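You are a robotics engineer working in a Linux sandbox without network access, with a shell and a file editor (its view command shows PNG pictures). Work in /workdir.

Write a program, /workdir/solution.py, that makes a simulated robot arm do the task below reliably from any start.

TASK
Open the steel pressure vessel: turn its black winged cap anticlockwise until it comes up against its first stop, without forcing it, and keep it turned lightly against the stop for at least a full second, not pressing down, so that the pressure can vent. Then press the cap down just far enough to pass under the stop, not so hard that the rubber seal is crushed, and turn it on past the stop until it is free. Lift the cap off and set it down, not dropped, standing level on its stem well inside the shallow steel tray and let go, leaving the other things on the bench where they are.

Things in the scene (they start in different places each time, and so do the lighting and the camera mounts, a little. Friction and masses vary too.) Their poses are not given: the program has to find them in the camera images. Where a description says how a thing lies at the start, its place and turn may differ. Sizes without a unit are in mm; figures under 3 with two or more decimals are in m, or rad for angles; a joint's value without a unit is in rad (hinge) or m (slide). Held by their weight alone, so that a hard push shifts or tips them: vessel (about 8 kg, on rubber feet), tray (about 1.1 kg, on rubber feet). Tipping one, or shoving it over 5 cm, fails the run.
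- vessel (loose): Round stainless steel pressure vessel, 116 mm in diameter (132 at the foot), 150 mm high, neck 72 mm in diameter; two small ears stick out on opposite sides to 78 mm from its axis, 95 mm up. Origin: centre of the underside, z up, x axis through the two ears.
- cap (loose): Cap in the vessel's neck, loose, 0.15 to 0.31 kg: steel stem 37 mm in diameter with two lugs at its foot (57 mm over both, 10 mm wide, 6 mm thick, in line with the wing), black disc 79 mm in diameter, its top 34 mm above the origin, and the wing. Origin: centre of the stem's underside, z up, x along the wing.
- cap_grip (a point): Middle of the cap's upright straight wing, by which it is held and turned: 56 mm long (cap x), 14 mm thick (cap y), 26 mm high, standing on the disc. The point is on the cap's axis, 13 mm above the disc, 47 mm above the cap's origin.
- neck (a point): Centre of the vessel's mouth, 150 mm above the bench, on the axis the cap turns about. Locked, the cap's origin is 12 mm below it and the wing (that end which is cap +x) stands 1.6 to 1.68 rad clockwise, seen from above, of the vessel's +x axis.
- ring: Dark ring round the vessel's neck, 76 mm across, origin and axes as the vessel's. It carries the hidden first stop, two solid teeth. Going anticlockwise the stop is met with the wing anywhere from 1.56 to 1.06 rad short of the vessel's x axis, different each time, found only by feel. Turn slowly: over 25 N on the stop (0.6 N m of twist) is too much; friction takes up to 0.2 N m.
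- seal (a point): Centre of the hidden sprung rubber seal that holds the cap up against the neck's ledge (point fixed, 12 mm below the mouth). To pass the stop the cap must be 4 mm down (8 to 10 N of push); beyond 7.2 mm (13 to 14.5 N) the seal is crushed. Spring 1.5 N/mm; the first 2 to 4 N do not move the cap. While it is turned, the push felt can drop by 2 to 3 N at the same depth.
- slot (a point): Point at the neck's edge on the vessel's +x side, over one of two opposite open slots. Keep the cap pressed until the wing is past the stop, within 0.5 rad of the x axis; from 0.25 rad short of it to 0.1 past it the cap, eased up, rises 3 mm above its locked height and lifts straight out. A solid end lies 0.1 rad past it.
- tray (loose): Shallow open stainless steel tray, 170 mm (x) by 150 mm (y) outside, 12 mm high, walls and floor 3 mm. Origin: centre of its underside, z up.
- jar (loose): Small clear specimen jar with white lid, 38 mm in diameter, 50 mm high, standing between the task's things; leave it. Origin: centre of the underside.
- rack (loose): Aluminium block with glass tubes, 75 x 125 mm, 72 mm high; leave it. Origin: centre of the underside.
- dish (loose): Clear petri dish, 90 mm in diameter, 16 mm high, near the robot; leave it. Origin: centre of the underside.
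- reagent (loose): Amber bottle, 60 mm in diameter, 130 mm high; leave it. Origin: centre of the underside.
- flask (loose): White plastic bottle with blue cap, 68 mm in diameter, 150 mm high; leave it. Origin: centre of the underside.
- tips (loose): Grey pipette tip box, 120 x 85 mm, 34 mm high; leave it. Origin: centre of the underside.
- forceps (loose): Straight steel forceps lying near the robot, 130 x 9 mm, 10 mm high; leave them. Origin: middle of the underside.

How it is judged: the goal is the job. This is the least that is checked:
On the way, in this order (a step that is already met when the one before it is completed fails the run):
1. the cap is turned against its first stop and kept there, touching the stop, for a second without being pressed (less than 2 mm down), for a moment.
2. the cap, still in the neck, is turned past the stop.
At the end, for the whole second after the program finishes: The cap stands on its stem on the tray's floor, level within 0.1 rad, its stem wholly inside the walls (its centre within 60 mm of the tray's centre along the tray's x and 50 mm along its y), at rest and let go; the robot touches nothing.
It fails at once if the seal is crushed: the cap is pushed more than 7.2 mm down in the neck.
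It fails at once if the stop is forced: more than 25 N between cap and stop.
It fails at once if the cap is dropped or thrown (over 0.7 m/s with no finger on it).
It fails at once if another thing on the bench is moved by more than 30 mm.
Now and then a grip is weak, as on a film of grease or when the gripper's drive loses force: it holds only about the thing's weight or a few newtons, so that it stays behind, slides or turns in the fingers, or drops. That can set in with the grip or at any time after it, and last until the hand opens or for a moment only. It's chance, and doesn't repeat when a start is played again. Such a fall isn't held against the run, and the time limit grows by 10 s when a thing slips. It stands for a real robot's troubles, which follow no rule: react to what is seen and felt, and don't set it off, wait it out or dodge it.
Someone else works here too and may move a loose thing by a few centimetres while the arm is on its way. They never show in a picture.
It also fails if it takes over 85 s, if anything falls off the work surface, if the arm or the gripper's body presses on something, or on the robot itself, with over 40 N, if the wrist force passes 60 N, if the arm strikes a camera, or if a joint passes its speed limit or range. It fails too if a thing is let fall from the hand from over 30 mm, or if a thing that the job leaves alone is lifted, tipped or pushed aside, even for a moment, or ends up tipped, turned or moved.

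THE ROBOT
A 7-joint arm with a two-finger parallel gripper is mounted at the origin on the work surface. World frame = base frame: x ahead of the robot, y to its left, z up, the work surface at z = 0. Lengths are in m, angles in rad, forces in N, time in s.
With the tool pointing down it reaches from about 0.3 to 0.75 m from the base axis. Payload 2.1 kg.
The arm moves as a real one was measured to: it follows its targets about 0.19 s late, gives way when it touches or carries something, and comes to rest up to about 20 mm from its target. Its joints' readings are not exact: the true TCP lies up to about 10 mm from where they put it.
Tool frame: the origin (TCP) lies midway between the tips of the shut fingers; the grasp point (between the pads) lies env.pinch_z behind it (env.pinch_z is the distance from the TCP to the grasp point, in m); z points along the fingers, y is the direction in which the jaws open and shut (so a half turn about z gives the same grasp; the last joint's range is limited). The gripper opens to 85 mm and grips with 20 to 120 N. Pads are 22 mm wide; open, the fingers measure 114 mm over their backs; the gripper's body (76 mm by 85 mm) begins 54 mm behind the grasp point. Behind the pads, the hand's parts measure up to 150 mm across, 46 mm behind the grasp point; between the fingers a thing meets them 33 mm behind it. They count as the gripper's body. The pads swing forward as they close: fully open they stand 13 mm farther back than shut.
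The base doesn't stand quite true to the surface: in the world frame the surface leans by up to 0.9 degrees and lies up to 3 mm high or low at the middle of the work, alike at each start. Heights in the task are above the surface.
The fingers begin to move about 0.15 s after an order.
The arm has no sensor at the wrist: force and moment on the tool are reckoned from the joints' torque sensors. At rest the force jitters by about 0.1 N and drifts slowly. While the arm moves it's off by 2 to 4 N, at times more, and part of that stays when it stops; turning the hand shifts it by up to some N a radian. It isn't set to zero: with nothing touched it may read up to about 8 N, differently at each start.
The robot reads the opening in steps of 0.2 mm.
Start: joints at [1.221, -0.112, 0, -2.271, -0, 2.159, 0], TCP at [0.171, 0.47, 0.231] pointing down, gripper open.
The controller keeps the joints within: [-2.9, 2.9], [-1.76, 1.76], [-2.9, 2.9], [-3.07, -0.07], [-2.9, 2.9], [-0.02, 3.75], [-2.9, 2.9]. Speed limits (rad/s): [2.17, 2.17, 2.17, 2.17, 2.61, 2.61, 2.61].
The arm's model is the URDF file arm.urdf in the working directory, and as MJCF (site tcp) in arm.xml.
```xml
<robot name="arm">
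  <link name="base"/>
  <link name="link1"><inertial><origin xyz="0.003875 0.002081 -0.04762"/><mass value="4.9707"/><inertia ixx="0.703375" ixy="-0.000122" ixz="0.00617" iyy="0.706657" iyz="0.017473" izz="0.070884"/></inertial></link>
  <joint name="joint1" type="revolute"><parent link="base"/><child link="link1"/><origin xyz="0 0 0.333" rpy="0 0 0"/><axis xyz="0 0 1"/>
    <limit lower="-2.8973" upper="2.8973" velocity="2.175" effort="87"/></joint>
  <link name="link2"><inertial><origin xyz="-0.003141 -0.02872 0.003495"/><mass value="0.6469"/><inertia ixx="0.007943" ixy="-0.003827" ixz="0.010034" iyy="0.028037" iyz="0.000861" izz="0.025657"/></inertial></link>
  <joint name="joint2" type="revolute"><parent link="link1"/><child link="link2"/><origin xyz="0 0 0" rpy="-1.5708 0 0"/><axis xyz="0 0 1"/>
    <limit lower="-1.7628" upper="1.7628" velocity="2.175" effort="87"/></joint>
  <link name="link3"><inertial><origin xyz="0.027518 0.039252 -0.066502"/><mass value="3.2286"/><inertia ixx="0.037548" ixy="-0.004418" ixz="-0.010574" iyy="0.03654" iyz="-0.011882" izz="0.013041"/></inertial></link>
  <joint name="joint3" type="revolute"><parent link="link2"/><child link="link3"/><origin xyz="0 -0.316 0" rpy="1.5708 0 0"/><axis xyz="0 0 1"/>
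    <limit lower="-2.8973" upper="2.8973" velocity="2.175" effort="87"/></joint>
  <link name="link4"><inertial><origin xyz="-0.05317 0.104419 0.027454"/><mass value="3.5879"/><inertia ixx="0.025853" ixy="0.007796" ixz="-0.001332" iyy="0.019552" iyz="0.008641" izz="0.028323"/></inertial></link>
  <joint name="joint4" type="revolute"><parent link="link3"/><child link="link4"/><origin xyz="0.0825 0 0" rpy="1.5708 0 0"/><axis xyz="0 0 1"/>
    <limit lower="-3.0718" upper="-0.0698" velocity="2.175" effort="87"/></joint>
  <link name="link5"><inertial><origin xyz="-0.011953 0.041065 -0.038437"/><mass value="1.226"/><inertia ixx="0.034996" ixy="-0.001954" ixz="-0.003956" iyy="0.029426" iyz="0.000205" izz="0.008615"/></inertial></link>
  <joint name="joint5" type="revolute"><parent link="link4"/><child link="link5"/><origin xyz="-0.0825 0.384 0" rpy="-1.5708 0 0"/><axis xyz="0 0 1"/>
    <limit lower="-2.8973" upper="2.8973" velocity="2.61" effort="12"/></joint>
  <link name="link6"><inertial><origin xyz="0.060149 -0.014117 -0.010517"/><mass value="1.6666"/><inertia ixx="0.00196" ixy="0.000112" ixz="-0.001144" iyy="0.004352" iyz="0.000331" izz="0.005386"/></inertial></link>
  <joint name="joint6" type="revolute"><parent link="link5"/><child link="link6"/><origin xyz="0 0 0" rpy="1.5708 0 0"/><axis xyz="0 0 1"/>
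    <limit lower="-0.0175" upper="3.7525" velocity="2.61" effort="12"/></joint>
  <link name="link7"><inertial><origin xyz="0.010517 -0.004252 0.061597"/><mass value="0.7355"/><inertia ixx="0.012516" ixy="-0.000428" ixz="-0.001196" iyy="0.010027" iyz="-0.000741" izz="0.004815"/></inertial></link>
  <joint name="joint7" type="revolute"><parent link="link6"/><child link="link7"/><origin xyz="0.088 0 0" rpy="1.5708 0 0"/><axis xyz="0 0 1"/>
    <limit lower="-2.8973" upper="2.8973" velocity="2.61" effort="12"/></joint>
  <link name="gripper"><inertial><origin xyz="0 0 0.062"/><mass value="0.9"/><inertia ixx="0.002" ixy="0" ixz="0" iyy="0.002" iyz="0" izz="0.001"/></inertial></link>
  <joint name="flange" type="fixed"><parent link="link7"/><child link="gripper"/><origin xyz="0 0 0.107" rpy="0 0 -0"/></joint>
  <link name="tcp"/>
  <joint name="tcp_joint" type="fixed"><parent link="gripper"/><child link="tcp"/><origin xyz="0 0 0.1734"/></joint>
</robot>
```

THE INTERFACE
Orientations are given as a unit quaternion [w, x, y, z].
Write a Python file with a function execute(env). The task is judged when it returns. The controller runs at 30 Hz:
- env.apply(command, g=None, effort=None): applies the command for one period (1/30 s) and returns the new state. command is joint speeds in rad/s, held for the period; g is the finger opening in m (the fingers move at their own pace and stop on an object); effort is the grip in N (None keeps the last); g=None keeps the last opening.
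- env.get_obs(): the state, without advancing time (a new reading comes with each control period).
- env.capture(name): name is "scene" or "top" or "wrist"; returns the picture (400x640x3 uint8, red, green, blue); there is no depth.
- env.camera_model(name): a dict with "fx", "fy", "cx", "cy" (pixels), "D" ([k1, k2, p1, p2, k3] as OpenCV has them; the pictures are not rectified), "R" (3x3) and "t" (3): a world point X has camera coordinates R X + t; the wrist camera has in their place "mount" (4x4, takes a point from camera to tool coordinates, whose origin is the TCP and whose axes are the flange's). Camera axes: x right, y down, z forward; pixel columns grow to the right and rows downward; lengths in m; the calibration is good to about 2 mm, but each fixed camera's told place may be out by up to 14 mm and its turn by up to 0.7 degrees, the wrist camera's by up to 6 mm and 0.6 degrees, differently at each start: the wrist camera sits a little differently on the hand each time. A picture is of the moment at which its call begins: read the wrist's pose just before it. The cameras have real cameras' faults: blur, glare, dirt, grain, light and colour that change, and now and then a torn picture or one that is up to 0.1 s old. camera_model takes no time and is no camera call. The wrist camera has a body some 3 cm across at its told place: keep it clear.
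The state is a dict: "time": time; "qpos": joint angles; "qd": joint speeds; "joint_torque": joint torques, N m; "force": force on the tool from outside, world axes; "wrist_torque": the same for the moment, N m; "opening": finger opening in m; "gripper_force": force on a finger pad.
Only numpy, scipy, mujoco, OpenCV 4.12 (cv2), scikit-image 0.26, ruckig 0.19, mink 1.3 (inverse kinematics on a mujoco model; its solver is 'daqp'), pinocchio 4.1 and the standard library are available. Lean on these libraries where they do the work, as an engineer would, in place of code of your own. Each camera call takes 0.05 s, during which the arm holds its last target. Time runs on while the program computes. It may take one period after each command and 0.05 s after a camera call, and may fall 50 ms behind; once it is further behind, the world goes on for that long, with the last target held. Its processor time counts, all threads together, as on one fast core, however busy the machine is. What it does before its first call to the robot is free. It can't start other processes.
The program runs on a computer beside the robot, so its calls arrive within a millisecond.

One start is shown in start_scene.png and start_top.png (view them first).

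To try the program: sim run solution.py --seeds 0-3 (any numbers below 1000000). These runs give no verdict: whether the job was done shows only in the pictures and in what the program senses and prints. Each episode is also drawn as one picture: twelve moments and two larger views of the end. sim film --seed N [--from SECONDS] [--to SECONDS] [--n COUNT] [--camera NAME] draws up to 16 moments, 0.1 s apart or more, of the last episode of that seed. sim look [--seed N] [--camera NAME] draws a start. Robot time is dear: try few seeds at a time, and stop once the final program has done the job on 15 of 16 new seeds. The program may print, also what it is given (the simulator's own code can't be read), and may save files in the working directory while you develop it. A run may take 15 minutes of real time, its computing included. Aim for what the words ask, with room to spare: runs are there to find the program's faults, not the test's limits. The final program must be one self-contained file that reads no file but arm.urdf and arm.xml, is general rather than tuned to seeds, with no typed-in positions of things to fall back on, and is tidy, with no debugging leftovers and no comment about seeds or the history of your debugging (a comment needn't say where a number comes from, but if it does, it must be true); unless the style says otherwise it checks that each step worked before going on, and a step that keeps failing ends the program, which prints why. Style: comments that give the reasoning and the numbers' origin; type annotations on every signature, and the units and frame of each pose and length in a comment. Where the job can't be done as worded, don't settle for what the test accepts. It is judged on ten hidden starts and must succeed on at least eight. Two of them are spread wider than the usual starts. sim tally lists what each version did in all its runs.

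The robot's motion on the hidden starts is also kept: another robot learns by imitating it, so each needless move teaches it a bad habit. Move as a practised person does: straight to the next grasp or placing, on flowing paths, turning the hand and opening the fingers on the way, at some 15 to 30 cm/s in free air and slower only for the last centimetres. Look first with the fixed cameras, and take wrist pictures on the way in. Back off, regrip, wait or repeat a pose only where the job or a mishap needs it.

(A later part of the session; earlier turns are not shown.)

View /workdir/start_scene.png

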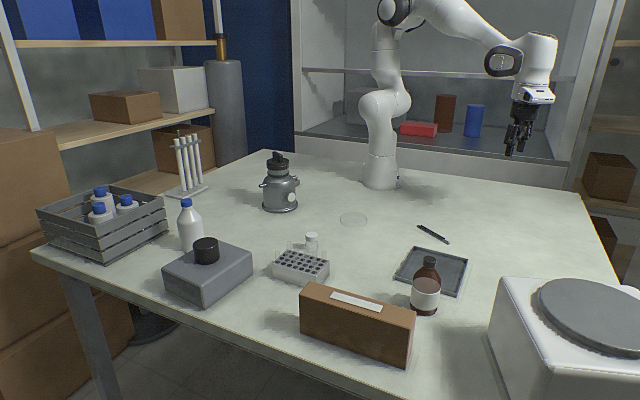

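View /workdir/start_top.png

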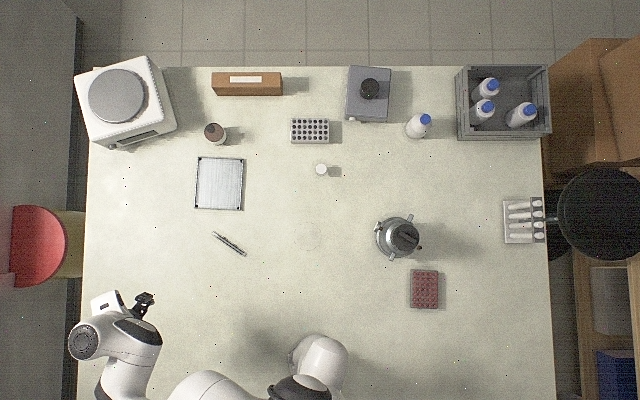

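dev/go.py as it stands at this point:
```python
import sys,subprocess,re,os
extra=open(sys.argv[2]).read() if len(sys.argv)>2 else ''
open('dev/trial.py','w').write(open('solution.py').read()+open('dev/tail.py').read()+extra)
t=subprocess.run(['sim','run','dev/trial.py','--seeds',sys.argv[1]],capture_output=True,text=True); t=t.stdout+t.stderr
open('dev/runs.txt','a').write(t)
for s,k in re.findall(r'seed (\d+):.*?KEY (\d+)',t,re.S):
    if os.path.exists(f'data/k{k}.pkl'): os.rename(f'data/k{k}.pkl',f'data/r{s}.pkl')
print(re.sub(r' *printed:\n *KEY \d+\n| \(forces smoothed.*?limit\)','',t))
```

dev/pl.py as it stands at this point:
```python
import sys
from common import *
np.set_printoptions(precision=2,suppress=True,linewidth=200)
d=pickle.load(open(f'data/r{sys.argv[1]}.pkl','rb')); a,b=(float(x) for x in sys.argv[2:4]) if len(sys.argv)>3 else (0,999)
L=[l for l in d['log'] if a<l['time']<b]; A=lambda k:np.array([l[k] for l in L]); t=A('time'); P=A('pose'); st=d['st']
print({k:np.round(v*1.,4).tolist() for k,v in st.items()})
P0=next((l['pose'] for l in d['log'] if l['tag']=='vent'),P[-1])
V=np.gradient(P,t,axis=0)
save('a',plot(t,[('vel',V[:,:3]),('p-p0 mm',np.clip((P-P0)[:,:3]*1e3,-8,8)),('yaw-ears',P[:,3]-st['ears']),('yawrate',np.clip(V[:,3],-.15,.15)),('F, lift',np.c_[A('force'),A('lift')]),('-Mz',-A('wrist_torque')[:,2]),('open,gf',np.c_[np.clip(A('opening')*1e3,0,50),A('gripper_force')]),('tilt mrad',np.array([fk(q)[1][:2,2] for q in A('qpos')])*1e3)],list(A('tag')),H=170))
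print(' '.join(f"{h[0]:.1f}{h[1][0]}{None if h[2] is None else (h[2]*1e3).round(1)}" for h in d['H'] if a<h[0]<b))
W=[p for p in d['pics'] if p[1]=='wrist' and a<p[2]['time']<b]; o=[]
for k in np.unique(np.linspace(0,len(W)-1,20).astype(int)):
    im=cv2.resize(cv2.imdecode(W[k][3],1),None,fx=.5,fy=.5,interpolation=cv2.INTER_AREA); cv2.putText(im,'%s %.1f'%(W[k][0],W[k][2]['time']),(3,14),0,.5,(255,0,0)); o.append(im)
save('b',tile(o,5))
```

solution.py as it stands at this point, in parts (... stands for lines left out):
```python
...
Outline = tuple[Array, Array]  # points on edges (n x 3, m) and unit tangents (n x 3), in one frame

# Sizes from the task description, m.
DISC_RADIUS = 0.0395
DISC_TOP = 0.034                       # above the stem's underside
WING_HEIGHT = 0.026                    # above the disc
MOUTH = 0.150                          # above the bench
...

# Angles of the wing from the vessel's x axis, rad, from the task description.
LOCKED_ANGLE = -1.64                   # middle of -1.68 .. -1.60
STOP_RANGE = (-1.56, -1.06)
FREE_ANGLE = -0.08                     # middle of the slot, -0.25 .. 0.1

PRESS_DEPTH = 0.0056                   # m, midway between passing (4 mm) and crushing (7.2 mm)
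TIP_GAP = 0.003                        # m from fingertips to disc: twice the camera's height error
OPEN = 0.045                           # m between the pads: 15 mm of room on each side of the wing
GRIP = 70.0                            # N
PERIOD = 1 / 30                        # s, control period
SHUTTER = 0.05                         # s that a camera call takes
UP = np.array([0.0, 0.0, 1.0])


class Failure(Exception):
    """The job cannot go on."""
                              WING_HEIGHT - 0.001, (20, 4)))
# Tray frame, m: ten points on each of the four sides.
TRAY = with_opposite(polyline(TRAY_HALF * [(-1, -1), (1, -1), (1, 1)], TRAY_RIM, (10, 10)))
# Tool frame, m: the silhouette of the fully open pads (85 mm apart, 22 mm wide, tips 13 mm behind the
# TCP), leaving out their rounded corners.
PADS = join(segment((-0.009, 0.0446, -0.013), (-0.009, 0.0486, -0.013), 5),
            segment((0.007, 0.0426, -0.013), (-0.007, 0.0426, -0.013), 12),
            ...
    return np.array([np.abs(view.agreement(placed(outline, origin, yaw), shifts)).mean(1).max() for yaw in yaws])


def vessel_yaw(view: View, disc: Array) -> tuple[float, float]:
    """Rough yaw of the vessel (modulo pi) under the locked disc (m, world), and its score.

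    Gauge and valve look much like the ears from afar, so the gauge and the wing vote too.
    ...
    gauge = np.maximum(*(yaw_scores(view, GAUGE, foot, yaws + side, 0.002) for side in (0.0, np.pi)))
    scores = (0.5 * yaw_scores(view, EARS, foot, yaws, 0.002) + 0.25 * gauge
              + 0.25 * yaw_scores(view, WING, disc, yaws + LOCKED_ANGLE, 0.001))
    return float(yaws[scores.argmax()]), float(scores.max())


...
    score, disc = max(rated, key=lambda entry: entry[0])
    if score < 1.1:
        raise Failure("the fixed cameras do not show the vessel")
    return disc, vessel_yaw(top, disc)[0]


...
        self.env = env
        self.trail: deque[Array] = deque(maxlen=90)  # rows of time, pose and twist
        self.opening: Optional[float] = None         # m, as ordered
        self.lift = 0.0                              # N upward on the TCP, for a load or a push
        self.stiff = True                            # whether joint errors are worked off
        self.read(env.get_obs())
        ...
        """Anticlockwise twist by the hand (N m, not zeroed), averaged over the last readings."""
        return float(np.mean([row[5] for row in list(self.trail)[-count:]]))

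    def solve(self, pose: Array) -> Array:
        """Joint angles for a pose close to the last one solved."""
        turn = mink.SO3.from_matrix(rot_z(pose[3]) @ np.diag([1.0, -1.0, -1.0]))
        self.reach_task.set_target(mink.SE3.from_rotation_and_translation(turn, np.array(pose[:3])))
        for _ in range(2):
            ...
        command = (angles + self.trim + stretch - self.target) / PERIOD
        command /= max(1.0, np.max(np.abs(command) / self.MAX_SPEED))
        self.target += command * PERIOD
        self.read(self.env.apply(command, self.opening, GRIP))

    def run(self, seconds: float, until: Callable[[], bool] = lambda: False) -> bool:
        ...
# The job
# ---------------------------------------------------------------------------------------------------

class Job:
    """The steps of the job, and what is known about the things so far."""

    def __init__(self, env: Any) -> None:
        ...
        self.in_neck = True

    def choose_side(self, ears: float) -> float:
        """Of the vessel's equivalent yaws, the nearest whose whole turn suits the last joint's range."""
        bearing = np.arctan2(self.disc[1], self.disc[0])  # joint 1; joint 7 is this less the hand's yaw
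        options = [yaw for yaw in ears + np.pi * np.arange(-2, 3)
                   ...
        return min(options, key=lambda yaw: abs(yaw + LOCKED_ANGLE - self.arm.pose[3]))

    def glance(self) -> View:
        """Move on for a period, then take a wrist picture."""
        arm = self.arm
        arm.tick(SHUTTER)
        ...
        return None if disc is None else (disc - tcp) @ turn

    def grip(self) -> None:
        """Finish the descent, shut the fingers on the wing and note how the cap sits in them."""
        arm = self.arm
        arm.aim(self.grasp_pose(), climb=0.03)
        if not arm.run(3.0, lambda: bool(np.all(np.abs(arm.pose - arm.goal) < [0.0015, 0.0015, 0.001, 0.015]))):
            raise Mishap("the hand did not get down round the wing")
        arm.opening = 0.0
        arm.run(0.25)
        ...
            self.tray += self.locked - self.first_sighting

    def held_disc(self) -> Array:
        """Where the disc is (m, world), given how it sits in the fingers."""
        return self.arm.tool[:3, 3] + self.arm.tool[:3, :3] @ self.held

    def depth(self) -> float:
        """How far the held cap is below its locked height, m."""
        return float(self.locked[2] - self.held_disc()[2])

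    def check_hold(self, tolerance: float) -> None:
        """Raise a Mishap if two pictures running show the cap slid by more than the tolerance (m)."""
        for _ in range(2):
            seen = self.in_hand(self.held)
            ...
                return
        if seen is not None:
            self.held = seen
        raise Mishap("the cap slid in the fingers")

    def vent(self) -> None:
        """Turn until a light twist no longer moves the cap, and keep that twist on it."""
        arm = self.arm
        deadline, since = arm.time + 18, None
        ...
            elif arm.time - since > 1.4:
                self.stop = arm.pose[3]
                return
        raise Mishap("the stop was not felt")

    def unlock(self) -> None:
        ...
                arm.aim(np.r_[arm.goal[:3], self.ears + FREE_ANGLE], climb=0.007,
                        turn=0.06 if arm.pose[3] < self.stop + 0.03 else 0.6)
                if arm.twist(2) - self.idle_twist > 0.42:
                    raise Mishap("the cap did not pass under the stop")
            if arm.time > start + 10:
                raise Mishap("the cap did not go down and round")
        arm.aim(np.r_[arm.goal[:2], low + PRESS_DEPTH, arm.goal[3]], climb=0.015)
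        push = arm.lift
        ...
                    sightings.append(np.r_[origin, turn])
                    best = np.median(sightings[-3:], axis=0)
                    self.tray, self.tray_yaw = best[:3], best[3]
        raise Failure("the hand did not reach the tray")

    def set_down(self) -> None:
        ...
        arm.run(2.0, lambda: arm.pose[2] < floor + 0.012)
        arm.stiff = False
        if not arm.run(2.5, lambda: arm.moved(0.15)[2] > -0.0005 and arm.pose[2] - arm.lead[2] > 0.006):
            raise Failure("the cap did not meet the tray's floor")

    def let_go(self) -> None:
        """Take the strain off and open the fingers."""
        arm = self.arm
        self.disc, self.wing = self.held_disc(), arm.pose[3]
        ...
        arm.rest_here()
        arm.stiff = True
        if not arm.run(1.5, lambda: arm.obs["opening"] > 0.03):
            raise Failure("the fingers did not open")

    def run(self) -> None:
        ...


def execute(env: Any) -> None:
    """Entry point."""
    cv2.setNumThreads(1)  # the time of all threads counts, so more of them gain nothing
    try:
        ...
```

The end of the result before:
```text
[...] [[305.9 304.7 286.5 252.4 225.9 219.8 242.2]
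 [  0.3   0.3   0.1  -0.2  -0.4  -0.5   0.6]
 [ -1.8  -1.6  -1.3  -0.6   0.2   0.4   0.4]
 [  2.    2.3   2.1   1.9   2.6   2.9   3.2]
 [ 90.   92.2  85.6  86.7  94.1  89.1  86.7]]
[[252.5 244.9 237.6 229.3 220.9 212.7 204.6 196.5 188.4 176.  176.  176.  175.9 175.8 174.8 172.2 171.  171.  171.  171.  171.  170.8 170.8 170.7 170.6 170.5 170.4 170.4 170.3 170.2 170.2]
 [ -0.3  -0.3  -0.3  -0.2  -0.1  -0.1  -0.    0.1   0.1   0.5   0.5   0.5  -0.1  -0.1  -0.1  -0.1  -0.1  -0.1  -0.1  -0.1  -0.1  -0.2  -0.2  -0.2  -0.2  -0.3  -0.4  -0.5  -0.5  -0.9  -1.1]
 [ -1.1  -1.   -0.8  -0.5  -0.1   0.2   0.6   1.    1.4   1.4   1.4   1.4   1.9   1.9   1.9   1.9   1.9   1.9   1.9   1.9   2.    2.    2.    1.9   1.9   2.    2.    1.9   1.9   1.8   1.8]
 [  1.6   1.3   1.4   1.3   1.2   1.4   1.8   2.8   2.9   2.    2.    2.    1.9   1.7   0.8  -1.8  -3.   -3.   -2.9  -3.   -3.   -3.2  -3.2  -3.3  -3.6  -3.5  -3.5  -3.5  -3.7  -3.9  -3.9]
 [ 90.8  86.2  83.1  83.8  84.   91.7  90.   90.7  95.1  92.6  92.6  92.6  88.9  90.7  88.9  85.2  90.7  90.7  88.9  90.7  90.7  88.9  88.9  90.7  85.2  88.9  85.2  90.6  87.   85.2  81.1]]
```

```bash
cd /workdir; cat > /tmp/job.py <<'E'
class Job:
    """The steps of the job, and what is known about the things so far."""

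    def __init__(self, env: Any) -> None:
        self.arm = Arm(env)
        self.wrist = Camera(env, "wrist")
        self.wrist.calibrate_on_pads()
        top, scene = Camera(env, "top").still(), Camera(env, "scene").still()
        self.disc, ears = find_vessel(top, scene)         # m, world: centre of the top of the cap's disc
        self.ears = self.choose_side(ears)                # yaw of the vessel
        self.wing = self.ears + LOCKED_ANGLE              # yaw of the cap
        self.tray, self.tray_yaw = find_tray(top, scene)  # m, world
        self.locked = self.disc.copy()                    # m, world: the disc with the cap up against its ledge
        self.held = TIP_GAP * UP                          # m, tool: the disc in the shut fingers
        self.idle_twist = 0.0                             # N m read with nothing touched
        self.stop: Optional[float] = None                 # yaw of the wing on the stop, once vented
        self.press = PRESS_DEPTH                          # m
        self.in_neck = True

    # -- Looking and feeling --

    def choose_side(self, ears: float) -> float:
        """Of the vessel's equivalent yaws, the nearest whose whole turn suits the last joint's range."""
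        bearing = np.arctan2(self.disc[1], self.disc[0])  # joint 1; joint 7 is this less the hand's yaw
        options = [yaw for yaw in ears + np.pi * np.arange(-2, 3)
                   if max(abs(bearing - yaw), abs(bearing - yaw - LOCKED_ANGLE)) < WRIST_RANGE]
        return min(options, key=lambda yaw: abs(yaw + LOCKED_ANGLE - self.arm.pose[3]))

    def glance(self) -> View:
        """Move on for a period, then take a wrist picture."""
        arm = self.arm
        arm.tick(SHUTTER)
        return View(self.wrist.picture(), self.wrist.lens, arm.tool @ self.wrist.mount, arm.tool, arm.obs["opening"])

    def sight_locked_cap(self, first: bool) -> Optional[Array]:
        """Disc (m, world), wing yaw and vessel yaw of the untouched vessel, or None if not in view."""
        view = self.glance()
        disc = seek_disc(view, self.disc, 0.08)
        if disc is None:
            return None
        foot = disc - LOCKED_TOP * UP
        ears, score = fine_yaw(view, EARS, foot, self.ears, 0.3 if first else 0.15)
        if score < 0.55:
            rough = nearest_half_turn(vessel_yaw(view, disc), self.ears)
            ears, score = fine_yaw(view, EARS, foot, rough, 0.06)
            if score < 0.45:
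                return None
            if abs(ears - self.ears) > 0.2:
                ears = self.choose_side(ears)
        return np.r_[disc, fine_yaw(view, WING, disc, ears + LOCKED_ANGLE, 0.015)[0], ears]

    def sight_loose_cap(self, first: bool) -> Optional[Array]:
        """As sight_locked_cap, for a cap that has been handled: the ears no longer tell its yaw."""
        view = self.glance()
        disc = seek_disc(view, self.disc, 0.15 if first and not self.in_neck else 0.05)
        if disc is None:
            return None
        span = np.pi / 2 if first and not self.in_neck else 0.45
        wing = fine_yaw(view, WING, disc, self.wing, span)[0]
        bearing = np.arctan2(disc[1], disc[0])
        if not self.in_neck and abs(bearing - wing) > WRIST_RANGE:
            wing = nearest_half_turn(wing, bearing)
        return np.r_[disc, wing, self.ears]

    def in_hand(self, reaches: Sequence[int] = (8, 4, 2)) -> Optional[Array]:
        """Look where the disc is in the fingers (m, tool); None if it is not near where it was."""
        view = self.glance()
        disc = fit_disc(view, self.held_disc(), reaches)
        return None if disc is None else (disc - view.tool[:3, 3]) @ view.tool[:3, :3]

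    def held_disc(self) -> Array:
        """Where the disc is (m, world), given how it sits in the fingers."""
        return self.arm.tool[:3, 3] + self.arm.tool[:3, :3] @ self.held

    def depth(self) -> float:
        """How far the held cap is below its locked height, m."""
        return float(self.locked[2] - self.held_disc()[2])

    def twist(self) -> float:
        """Anticlockwise twist on the cap, N m."""
        return self.arm.twist(2) - self.idle_twist

    def feel_hold(self) -> None:
        """Raise a Mishap unless the pads press firmly on something as thick as the wing."""
        if not (0.011 < self.arm.obs["opening"] < 0.016 and self.arm.obs["gripper_force"] > GRIP / 3):
            raise Mishap("the fingers have no firm hold of the wing")

    def watch_hold(self, tolerance: float) -> None:
        """Raise a Mishap if two pictures running show the cap slid by more than the tolerance (m)."""
        for reaches in ((8, 4, 2), (20, 8, 2)):
            seen = self.in_hand(reaches)
            if seen is not None and abs(seen[2] - self.held[2]) < tolerance:
                return
        if seen is not None:
            self.held = seen
        raise Mishap("the cap slid in the fingers")

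    def grasp_pose(self, above: float = 0.0) -> Array:
        """The pose (m, world) for gripping the wing, raised by `above` (m)."""
        return np.r_[self.disc + (TIP_GAP + above) * UP, self.wing]

    def holding_pose(self, disc: Array, yaw: float) -> Array:
        """The pose (m, world) that puts the held disc at the given place (m, world) and yaw."""
        return np.r_[disc - rot_z(yaw) @ TOOL_DOWN @ self.held, yaw]

    # -- Steps --

    def approach(self, sight: Callable[[bool], Optional[Array]], height: float) -> None:
        """Fly to the cap at a height (m, world), tracking it, and sink round the wing once lined up."""
        arm, sightings, lined_up = self.arm, [], False
        arm.opening = OPEN
        deadline = arm.time + 10
        while arm.time < deadline:
            offset = arm.pose - self.grasp_pose()
            distance = np.hypot(*offset[:2])
            agreed = len(sightings) > 2 and np.linalg.norm(sightings[-1][:2] - sightings[-2][:2]) < 0.006
            lined_up = (lined_up or agreed) and distance < 0.01 and abs(offset[3]) < 0.15
            if lined_up:
                arm.aim(self.grasp_pose(), climb=float(np.clip(1.6 * offset[2], 0.04, 0.15)))
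                if offset[2] < 0.012:  # lower down the fingers hide too much of the disc
                    return
            elif distance < 0.07 and sightings:
                arm.aim(self.grasp_pose(min(offset[2], WING_HEIGHT + 0.015)), climb=0.12)
            else:
                arm.aim(np.r_[self.disc[:2], height, self.wing], climb=0.08)
            arm.run(0.05)
            arm.check_free()
            if distance < 0.09 and (sighting := sight(len(sightings) < 3)) is not None:
                sightings.append(sighting)
                # The median of three shrugs off one stale or torn picture, yet follows a moved vessel.
                best = np.median(sightings[-3:], axis=0) if len(sightings) > 2 else sighting
                self.disc, self.wing, self.ears = best[:3], best[3], best[4]
        raise Failure("the wrist camera got no steady sight of an upright cap")

    def grip(self) -> None:
        """Finish the descent, shut the fingers on the wing and note how the cap sits in them."""
        arm = self.arm
        arm.aim(self.grasp_pose(), climb=0.03)
        if not arm.run(3.0, lambda: bool(np.all(np.abs(arm.pose - arm.goal) < [0.002, 0.002, 0.001, 0.015]))):
            raise Mishap("the hand did not get down round the wing")
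        arm.opening, arm.effort = 0.0, GRIP
        arm.run(0.25)
        self.idle_twist = arm.twist(8)  # the fingers have not reached the wing yet
        arm.stiff = False               # from here on the neck guides the hand
        arm.run(1.0, lambda: arm.obs["opening"] < 0.016)
        arm.run(0.06)
        arm.rest_here()
        self.held = TIP_GAP * UP
        looks = [look for look in (self.in_hand() for _ in range(3)) if look is not None]
        if not looks:
            raise Mishap("the cap is not in the fingers")
        self.held = np.median(looks, axis=0)
        self.feel_hold()

    def vent(self) -> None:
        """Turn until a light twist no longer moves the cap, and keep that twist on it."""
        arm = self.arm
        arm.lift = 1.0  # N: rather a slight pull than any push, so that the cap rides on its ledge
        end = self.holding_pose(self.held_disc(), self.ears + LAST_STOP + 0.15)
        deadline, moving, friction = arm.time + 18, arm.time, [0.1]
        while arm.time - moving < VENT_TIME:
            # What the free turn reads is friction and sensor error; only the excess bears on the stop.
            limit = np.clip(np.median(friction) + STOP_TWIST, 0.28, 0.42)
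            arm.aim(end, turn=FEEL_RATE * float(np.clip((limit - self.twist()) / 0.15, 0.005, 1.0)))
            arm.tick()
            self.feel_hold()
            rate = arm.moved(0.2)[3] / 0.2
            if rate > FEEL_RATE / 3:
                friction.append(self.twist())
            if rate > 0.012 or self.twist() < limit - 0.1:
                moving = arm.time
            if arm.time > deadline or arm.pose[3] > end[3] - 0.03:
                raise Mishap("the stop was not felt")
        self.watch_hold(0.001)
        if arm.pose[2] < end[2] - 0.001:
            raise Mishap("the cap was pressed while it vented")
        self.stop, self.locked = arm.pose[3], self.held_disc()

    def unlock(self) -> None:
        """Press the cap down and turn it until it is past the stop."""
        arm = self.arm
        pressed = self.locked - self.press * UP
        # Letting the twist off keeps the lugs from dragging on the teeth and then jumping too deep.
        start = self.holding_pose(pressed, arm.pose[3] - (0.025 if self.twist() > 0.15 else 0.0))
        arm.aim(start, climb=0.007, turn=0.15)
        deadline, next_look, extra, turning = arm.time + 10, arm.time, 1.0, False
        while arm.pose[3] < self.ears + PAST_STOP:
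            # The seal's stated 3 N + 1.5 N/mm is pushed for outright, and the rest is learned from the depth.
            due = np.clip(self.press - (arm.lead[2] - start[2]), 0.0, self.press)
            excess = self.depth() - self.press
            if due > self.press - 1e-4 or excess > 0:
                extra = np.clip(extra - 7000 * PERIOD * np.clip(excess, -0.0007, 0.002), -4.0, 3.5)
            arm.lift = max(arm.lift - 1.0, -(min(1.0, due / 0.001) * (2.0 + extra) + 1500 * due))
            if arm.time < next_look:
                arm.tick()
            else:
                self.watch_hold(0.001)
                next_look = arm.time + 0.25
            self.feel_hold()
            turning = turning or excess > -0.0005
            if turning:
                at_stop = arm.pose[3] < self.stop + 0.025
                arm.aim(self.holding_pose(pressed, self.ears + FREE_ANGLE), climb=0.007,
                        turn=0.75 * FEEL_RATE if at_stop else 0.6)
                if self.twist() > (0.36 if at_stop else 0.48):
                    self.press = min(self.press + 0.0003, PRESS_DEPTH + 0.0006)
                    raise Mishap("the cap did not pass under the stop")
            if arm.time > deadline:
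                raise Mishap("the cap did not go down and round")

    def ease_up(self, yaw: float) -> None:
        """Let the seal raise the cap again while the hand goes on to the given yaw."""
        arm = self.arm
        arm.aim(self.holding_pose(self.locked, yaw), climb=0.015, turn=0.6)
        for lift in np.linspace(arm.lift, 0.0, 12):
            arm.lift = lift
            arm.tick()

    def lift_out(self) -> None:
        """Finish the turn to the slots, then draw the cap straight up until its lugs are out."""
        arm = self.arm
        self.ease_up(self.ears + FREE_ANGLE)
        if not arm.run(1.5, lambda: abs(arm.pose[3] - arm.goal[3]) < 0.06):
            raise Mishap("the cap did not turn to the slots")
        self.lift_off(0.012 + 0.006)
        self.in_neck = False

    def lift_off(self, rise: float) -> None:
        """Start the held cap straight upward and return once it has come along by `rise` (m)."""
        arm = self.arm
        arm.lift = CAP_WEIGHT
        start, idle, deadline = arm.pose[2], arm.obs["force"][2], arm.time + 4
        while (risen := arm.pose[2] - start) < rise:
            arm.aim(np.r_[arm.goal[:2], start + rise + 0.03, arm.goal[3]], climb=0.05 if risen < 0.012 else 0.15)
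            arm.run(0.09)
            self.watch_hold(0.002)
            self.feel_hold()
            if arm.obs["force"][2] < idle - 15 or arm.time > deadline:
                raise Mishap("the cap did not come up")

    def carry(self) -> None:
        """Sweep over to the tray, tracking it, and start down towards its floor."""
        arm, sightings = self.arm, [np.r_[self.tray, self.tray_yaw]]
        arm.stiff = True
        bearing = np.arctan2(self.tray[1], self.tray[0])
        yaw = np.clip(arm.goal[3], bearing - WRIST_RANGE, bearing + WRIST_RANGE)
        height, deadline = arm.goal[2], arm.time + 10
        while arm.time < deadline:
            standing = self.holding_pose(self.tray + (TRAY_FLOOR + DISC_TOP) * UP, yaw)
            distance = np.linalg.norm(arm.lead[:2] - standing[:2])
            # The cap stays above the bottles' tops until it is over the tray.
            arm.aim(np.r_[standing[:2], height, yaw] if distance > 0.06 else standing, climb=0.18)
            if arm.run(0.12, lambda: distance < 0.015 and arm.lead[2] < standing[2] + 0.055):
                return
            if arm.obs["opening"] < 0.008:
                raise Mishap("the cap fell from the fingers")
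            view = self.glance()
            disc = fit_disc(view, self.held_disc(), (12, 4, 2))
            if disc is not None and self.held_disc()[2] - disc[2] > 0.002:
                # It is sliding and there is no nearer place to put it: squeeze harder and allow for it.
                arm.effort, self.held = 120.0, (disc - view.tool[:3, 3]) @ view.tool[:3, :3]
            if distance < 0.12 and arm.lead[2] > standing[2] + 0.08:
                turns = self.tray_yaw + np.linspace(-0.2, 0.2, 5)
                origin, turn = tray_candidates(view, self.tray, 0.18, turns, 1)[0]
                if tray_sides(view, origin, turn, lattice(0.003, 0.001))[1] > 0.3:
                    sightings.append(np.r_[origin, turn])
                    best = np.median(sightings[-3:], axis=0)
                    self.tray, self.tray_yaw = best[:3], best[3]
        raise Failure("the hand did not reach the tray")

    def set_down(self) -> None:
        """Sink slowly until the tray's floor stops the cap; the bench's lean leaves its height unsure."""
        arm = self.arm
        expected = arm.goal[2]
        arm.aim(arm.goal - [0, 0, 0.03, 0], climb=0.025)
        arm.run(2.0, lambda: arm.lead[2] < expected + 0.008)
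        arm.stiff = False
        if not arm.run(2.5, lambda: arm.moved(0.12)[2] > -0.0005 and arm.pose[2] - arm.lead[2] > 0.006):
            raise Mishap("the cap did not meet the tray's floor")

    def let_go(self) -> None:
        """Take the strain off and open the fingers."""
        arm = self.arm
        self.disc, self.wing = self.held_disc(), arm.pose[3]
        arm.lift, arm.opening = 0.0, OPEN
        arm.rest_here()
        if not arm.run(1.5, lambda: arm.obs["opening"] > 0.025):
            raise Failure("the fingers did not open")
        arm.stiff = True

    def withdraw(self) -> None:
        """Rise clear of the cap, checking on the way that it stands well inside the tray."""
        arm = self.arm
        arm.aim(self.grasp_pose(0.07))
        arm.run(2.0, lambda: arm.pose[2] > arm.goal[2] - 0.01)
        for _ in range(3):
            view = self.glance()
            disc = seek_disc(view, self.disc, 0.02)
            origin, turn = tray_candidates(view, self.tray, 0.18, self.tray_yaw + np.linspace(-0.2, 0.2, 5), 1)[0]
            if tray_sides(view, origin, turn, lattice(0.003, 0.001))[1] > 0.3:
                self.tray, self.tray_yaw = origin, turn
            if disc is not None:
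                place = (disc - self.tray) @ rot_z(self.tray_yaw) - (TRAY_FLOOR + DISC_TOP) * UP  # m, tray axes
                if np.all(np.abs(place) < [0.045, 0.035, 0.015]):
                    arm.run(0.2)
                    print(f"The cap stands in the tray, {1000 * np.hypot(*place[:2]):.0f} mm from its centre.")
                    return
        raise Mishap("the cap is not standing well inside the tray")

    def regain(self) -> None:
        """After a mishap, leave the cap at rest, let go of it and line up on it anew."""
        arm = self.arm
        if self.in_neck:
            if self.depth() < -0.004 and arm.obs["opening"] > 0.008:  # partly out: put it back on the seal
                arm.aim(self.holding_pose(self.locked + 0.003 * UP, arm.goal[3]), climb=0.04)
                arm.run(2.0, lambda: arm.lead[2] < arm.goal[2] + 0.0005)
                arm.run(0.15)
            elif arm.lift < 0:
                self.ease_up(arm.pose[3] - (0.03 if self.twist() > 0.25 else 0.0))
            self.let_go()
            self.disc = self.locked.copy()
        else:
            fell = arm.obs["opening"] < 0.008
            landing = np.r_[self.held_disc()[:2], self.tray[2] + DISC_TOP]
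            if fell:
                arm.lift, arm.stiff, self.wing = 0.0, True, arm.goal[3]
            else:
                if arm.opening == 0.0:
                    arm.aim(self.holding_pose(landing, arm.goal[3]))
                    arm.run(2.0, lambda: arm.lead[2] < arm.goal[2] + 0.0005)
                self.let_go()
            self.disc = landing
        self.approach(self.sight_loose_cap, max(arm.pose[2], self.disc[2] + 0.02))

    def run(self) -> None:
        """Do the whole job, taking it up again where it stood after each mishap."""
        self.approach(self.sight_locked_cap, LOCKED_TOP + WING_HEIGHT + 0.07)
        # The top camera is out by about as much at the tray as it was at the vessel.
        self.tray += self.disc - self.locked
        self.locked = self.disc.copy()
        for tries_left in reversed(range(5)):
            try:
                self.grip()
                if self.stop is None:
                    self.vent()
                if self.in_neck:
                    self.unlock()
                    self.lift_out()
                else:  # from the bench: over the tray's wall if that is all, else over the bottles
                    self.lift_off(0.02 if np.linalg.norm((self.disc - self.tray)[:2]) < 0.13 else MOUTH)
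                self.carry()
                self.set_down()
                self.let_go()
                self.withdraw()
                return
            except Mishap as mishap:
                if not tries_left:
                    raise Failure(f"at the fifth grip {mishap}") from mishap
                print(f"Gripping again at {self.arm.time:.1f} s: {mishap}.")
                self.regain()


def execute(env: Any) -> None:
    """Entry point."""
    cv2.setNumThreads(1)  # the time of all threads counts, so more of them gain nothing
    try:
        Job(env).run()
    except Failure as failure:
        print(f"Gave up: {failure}.")
E
python3 - <<'E'
s=open('solution.py').read()
s=s[:s.index('class Job:')]+open('/tmp/job.py').read()
def R(a,b):
    global s
    assert a in s,a
    s=s.replace(a,b)
R("DISC_RADIUS = 0.0395\n","DISC_RADIUS = 0.0395 - 0.0006          # faceted and blurred, it measures this much less in pictures\n")
R("STOP_RANGE = (-1.56, -1.06)\n","LAST_STOP = -1.06                      # the stop is met here at the latest\nPAST_STOP = -0.5 + 0.1                 # clear of the stop, with a margin\n")
R("PRESS_DEPTH = 0.0056                   # m, midway between passing (4 mm) and crushing (7.2 mm)\n","""PRESS_DEPTH = 0.0054                   # m, about midway between passing (4 mm) and crushing (7.2 mm)
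STOP_TWIST = 0.2                       # N m kept on the stop: a third of what would force it
FEEL_RATE = 0.11                       # rad/s; slow enough for the pads' give to cover the arm's delay
VENT_TIME = 1.3                        # s on the stop, for the full second asked
CAP_WEIGHT = 2.2                       # N, middle of the stated range
WRIST_RANGE = 2.6                      # rad of the last joint's 2.9 that are planned with
""")
R("UP = np.array([0.0, 0.0, 1.0])\n","UP = np.array([0.0, 0.0, 1.0])\nTOOL_DOWN = np.diag([1.0, -1.0, -1.0])  # tool axes in the world at zero yaw\n")
R("rot_z(pose[3]) @ np.diag([1.0, -1.0, -1.0])","rot_z(pose[3]) @ TOOL_DOWN")
s=s.replace(", -0.013)",", -0.0138)")
R("(85 mm apart, 22 mm wide, tips 13 mm behind the\n# TCP), leaving out their rounded corners.","without their rounded corners. The stated\n# sizes were refined to the mean of wrist pictures taken with many different mounts.")
R("""def vessel_yaw(view: View, disc: Array) -> tuple[float, float]:
    \"\"\"Rough yaw of the vessel (modulo pi) under the locked disc (m, world), and its score.""","""def vessel_yaw(view: View, disc: Array) -> float:
    \"\"\"Rough yaw of the vessel (modulo pi) under the locked disc (m, world).""")
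R("    return float(yaws[scores.argmax()]), float(scores.max())","    return float(yaws[scores.argmax()])")
R("vessel_yaw(top, disc)[0]","vessel_yaw(top, disc)")
R("self.opening, GRIP))","self.opening, self.effort))")
R("        self.lift = 0.0     ","        self.effort = GRIP                           # N\n        self.lift = 0.0     ")
R("    def solve(self","""    def check_free(self) -> None:
        \"\"\"Stop if the hand, which should be in free air, feels more than the reading's own error.\"\"\"
        if np.linalg.norm(self.obs["force"]) > 25:
            self.rest_here()
            self.run(0.1)
            raise Failure("the hand ran into something")

    def solve(self""")
open('solution.py','w').write(s)
E
python3 dev/go.py 3,4; python3 dev/pl.py 3 4 99
```

View /workdir/pics/a.png

View /workdir/pics/b.png

```text
seed 3: ran (27.11 s, 0.47 s of it while the program computed)
  peaks: {'wrist_N': 11.95, 'joint_speed': 0.35}; upsets: ['tray was moved 25 mm at 21.8 s']
      ! vent 8.3 the fingers have no firm hold of the wing
    Gripping again at 8.3 s: the fingers have no firm hold of the wing.
      ! vent 11.2 the fingers have no firm hold of the wing
    Gripping again at 11.2 s: the fingers have no firm hold of the wing.
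    The cap stands in the tray, 12 mm from its centre.
    approach 5.3 | grip 6.2 | vent 8.3 | let_go 8.5 | approach 8.9 | regain 8.9 | grip 10.2 | vent 11.2 | let_go 11.4 | approach 11.8 | regain 11.8 | grip 13.2 | vent 15.5 | unlock 19.1 | ease_up 19.5 | lift_out 20.3 | carry 23.3 | set_down 24.6 | let_go 24.9 | withdraw 25.8
seed 4: ran (25.36 s, 0.46 s of it while the program computed)
  peaks: {'wrist_N': 10.82, 'joint_speed': 0.32}
      ! unlock 12.1 the fingers have no firm hold of the wing
    Gripping again at 12.1 s: the fingers have no firm hold of the wing.
    The cap stands in the tray, 1 mm from its centre.
    approach 4.0 | grip 4.9 | vent 11.8 | unlock 12.1 | ease_up 12.5 | let_go 12.8 | approach 13.1 | regain 13.1 | grip 14.4 | unlock 17.6 | ease_up 18.0 | lift_out 18.8 | carry 21.6 | set_down 22.9 | let_go 23.1 | withdraw 24.1
seed 3 drawn, picture: /workdir/pics/film_25_3.png
seed 4 drawn, picture: /workdir/pics/film_25_4.png
2 run

{'disc': [0.5118, 0.217, 0.04], 'ears': 0.1052, 'wing': 0.0246, 'tray': [0.5076, 0.2262, 0.0043], 'tray_yaw': -0.1094, 'locked': [0.5332, -0.2783, 0.1754], 'held': [0.0002, 0.0004, 0.006], 'idle_twist': 0.0227, 'stop': -1.2116, 'press': 0.0054, 'in_neck': 0.0}
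6.0g[-0.4  0.2  3.2] 6.1g[-0.4  0.2  3.3] 6.2g[-0.4  0.2  3.2] 10.1g[0.4 0.4 5.8] 10.1g[0.4 0.4 5.8] 10.2g[0.4 0.4 5.8] 13.0g[0.2 0.4 5.9] 13.1g[0.2 0.4 6. ] 13.2g[0.2 0.5 6. ] 15.5v[0.1 0.4 6.1] 15.6u[0.1 0.4 6.1] 15.9u[0.1 0.4 6.1] 16.2u[0.2 0.4 6.2] 16.5u[0.2 0.4 6.1] 16.8u[0.2 0.5 6.2] 17.0u[0.2 0.5 6. ] 17.3u[0.2 0.4 6.1] 17.6u[0.2 0.5 6.1] 17.9u[0.3 0.5 6.1] 18.2u[0.3 0.5 6.5] 18.5u[0.2 0.4 6.3] 18.7u[0.2 0.4 6.3] 19.0u[0.1 0.2 6.3] 19.7e[0.1 0.2 6. ] 19.8e[0.2 0.2 6.1] 20.0e[0.1 0.2 6.1] 20.1e[0.1 0.3 6.1] 20.3e[0.1 0.3 6.1]
```

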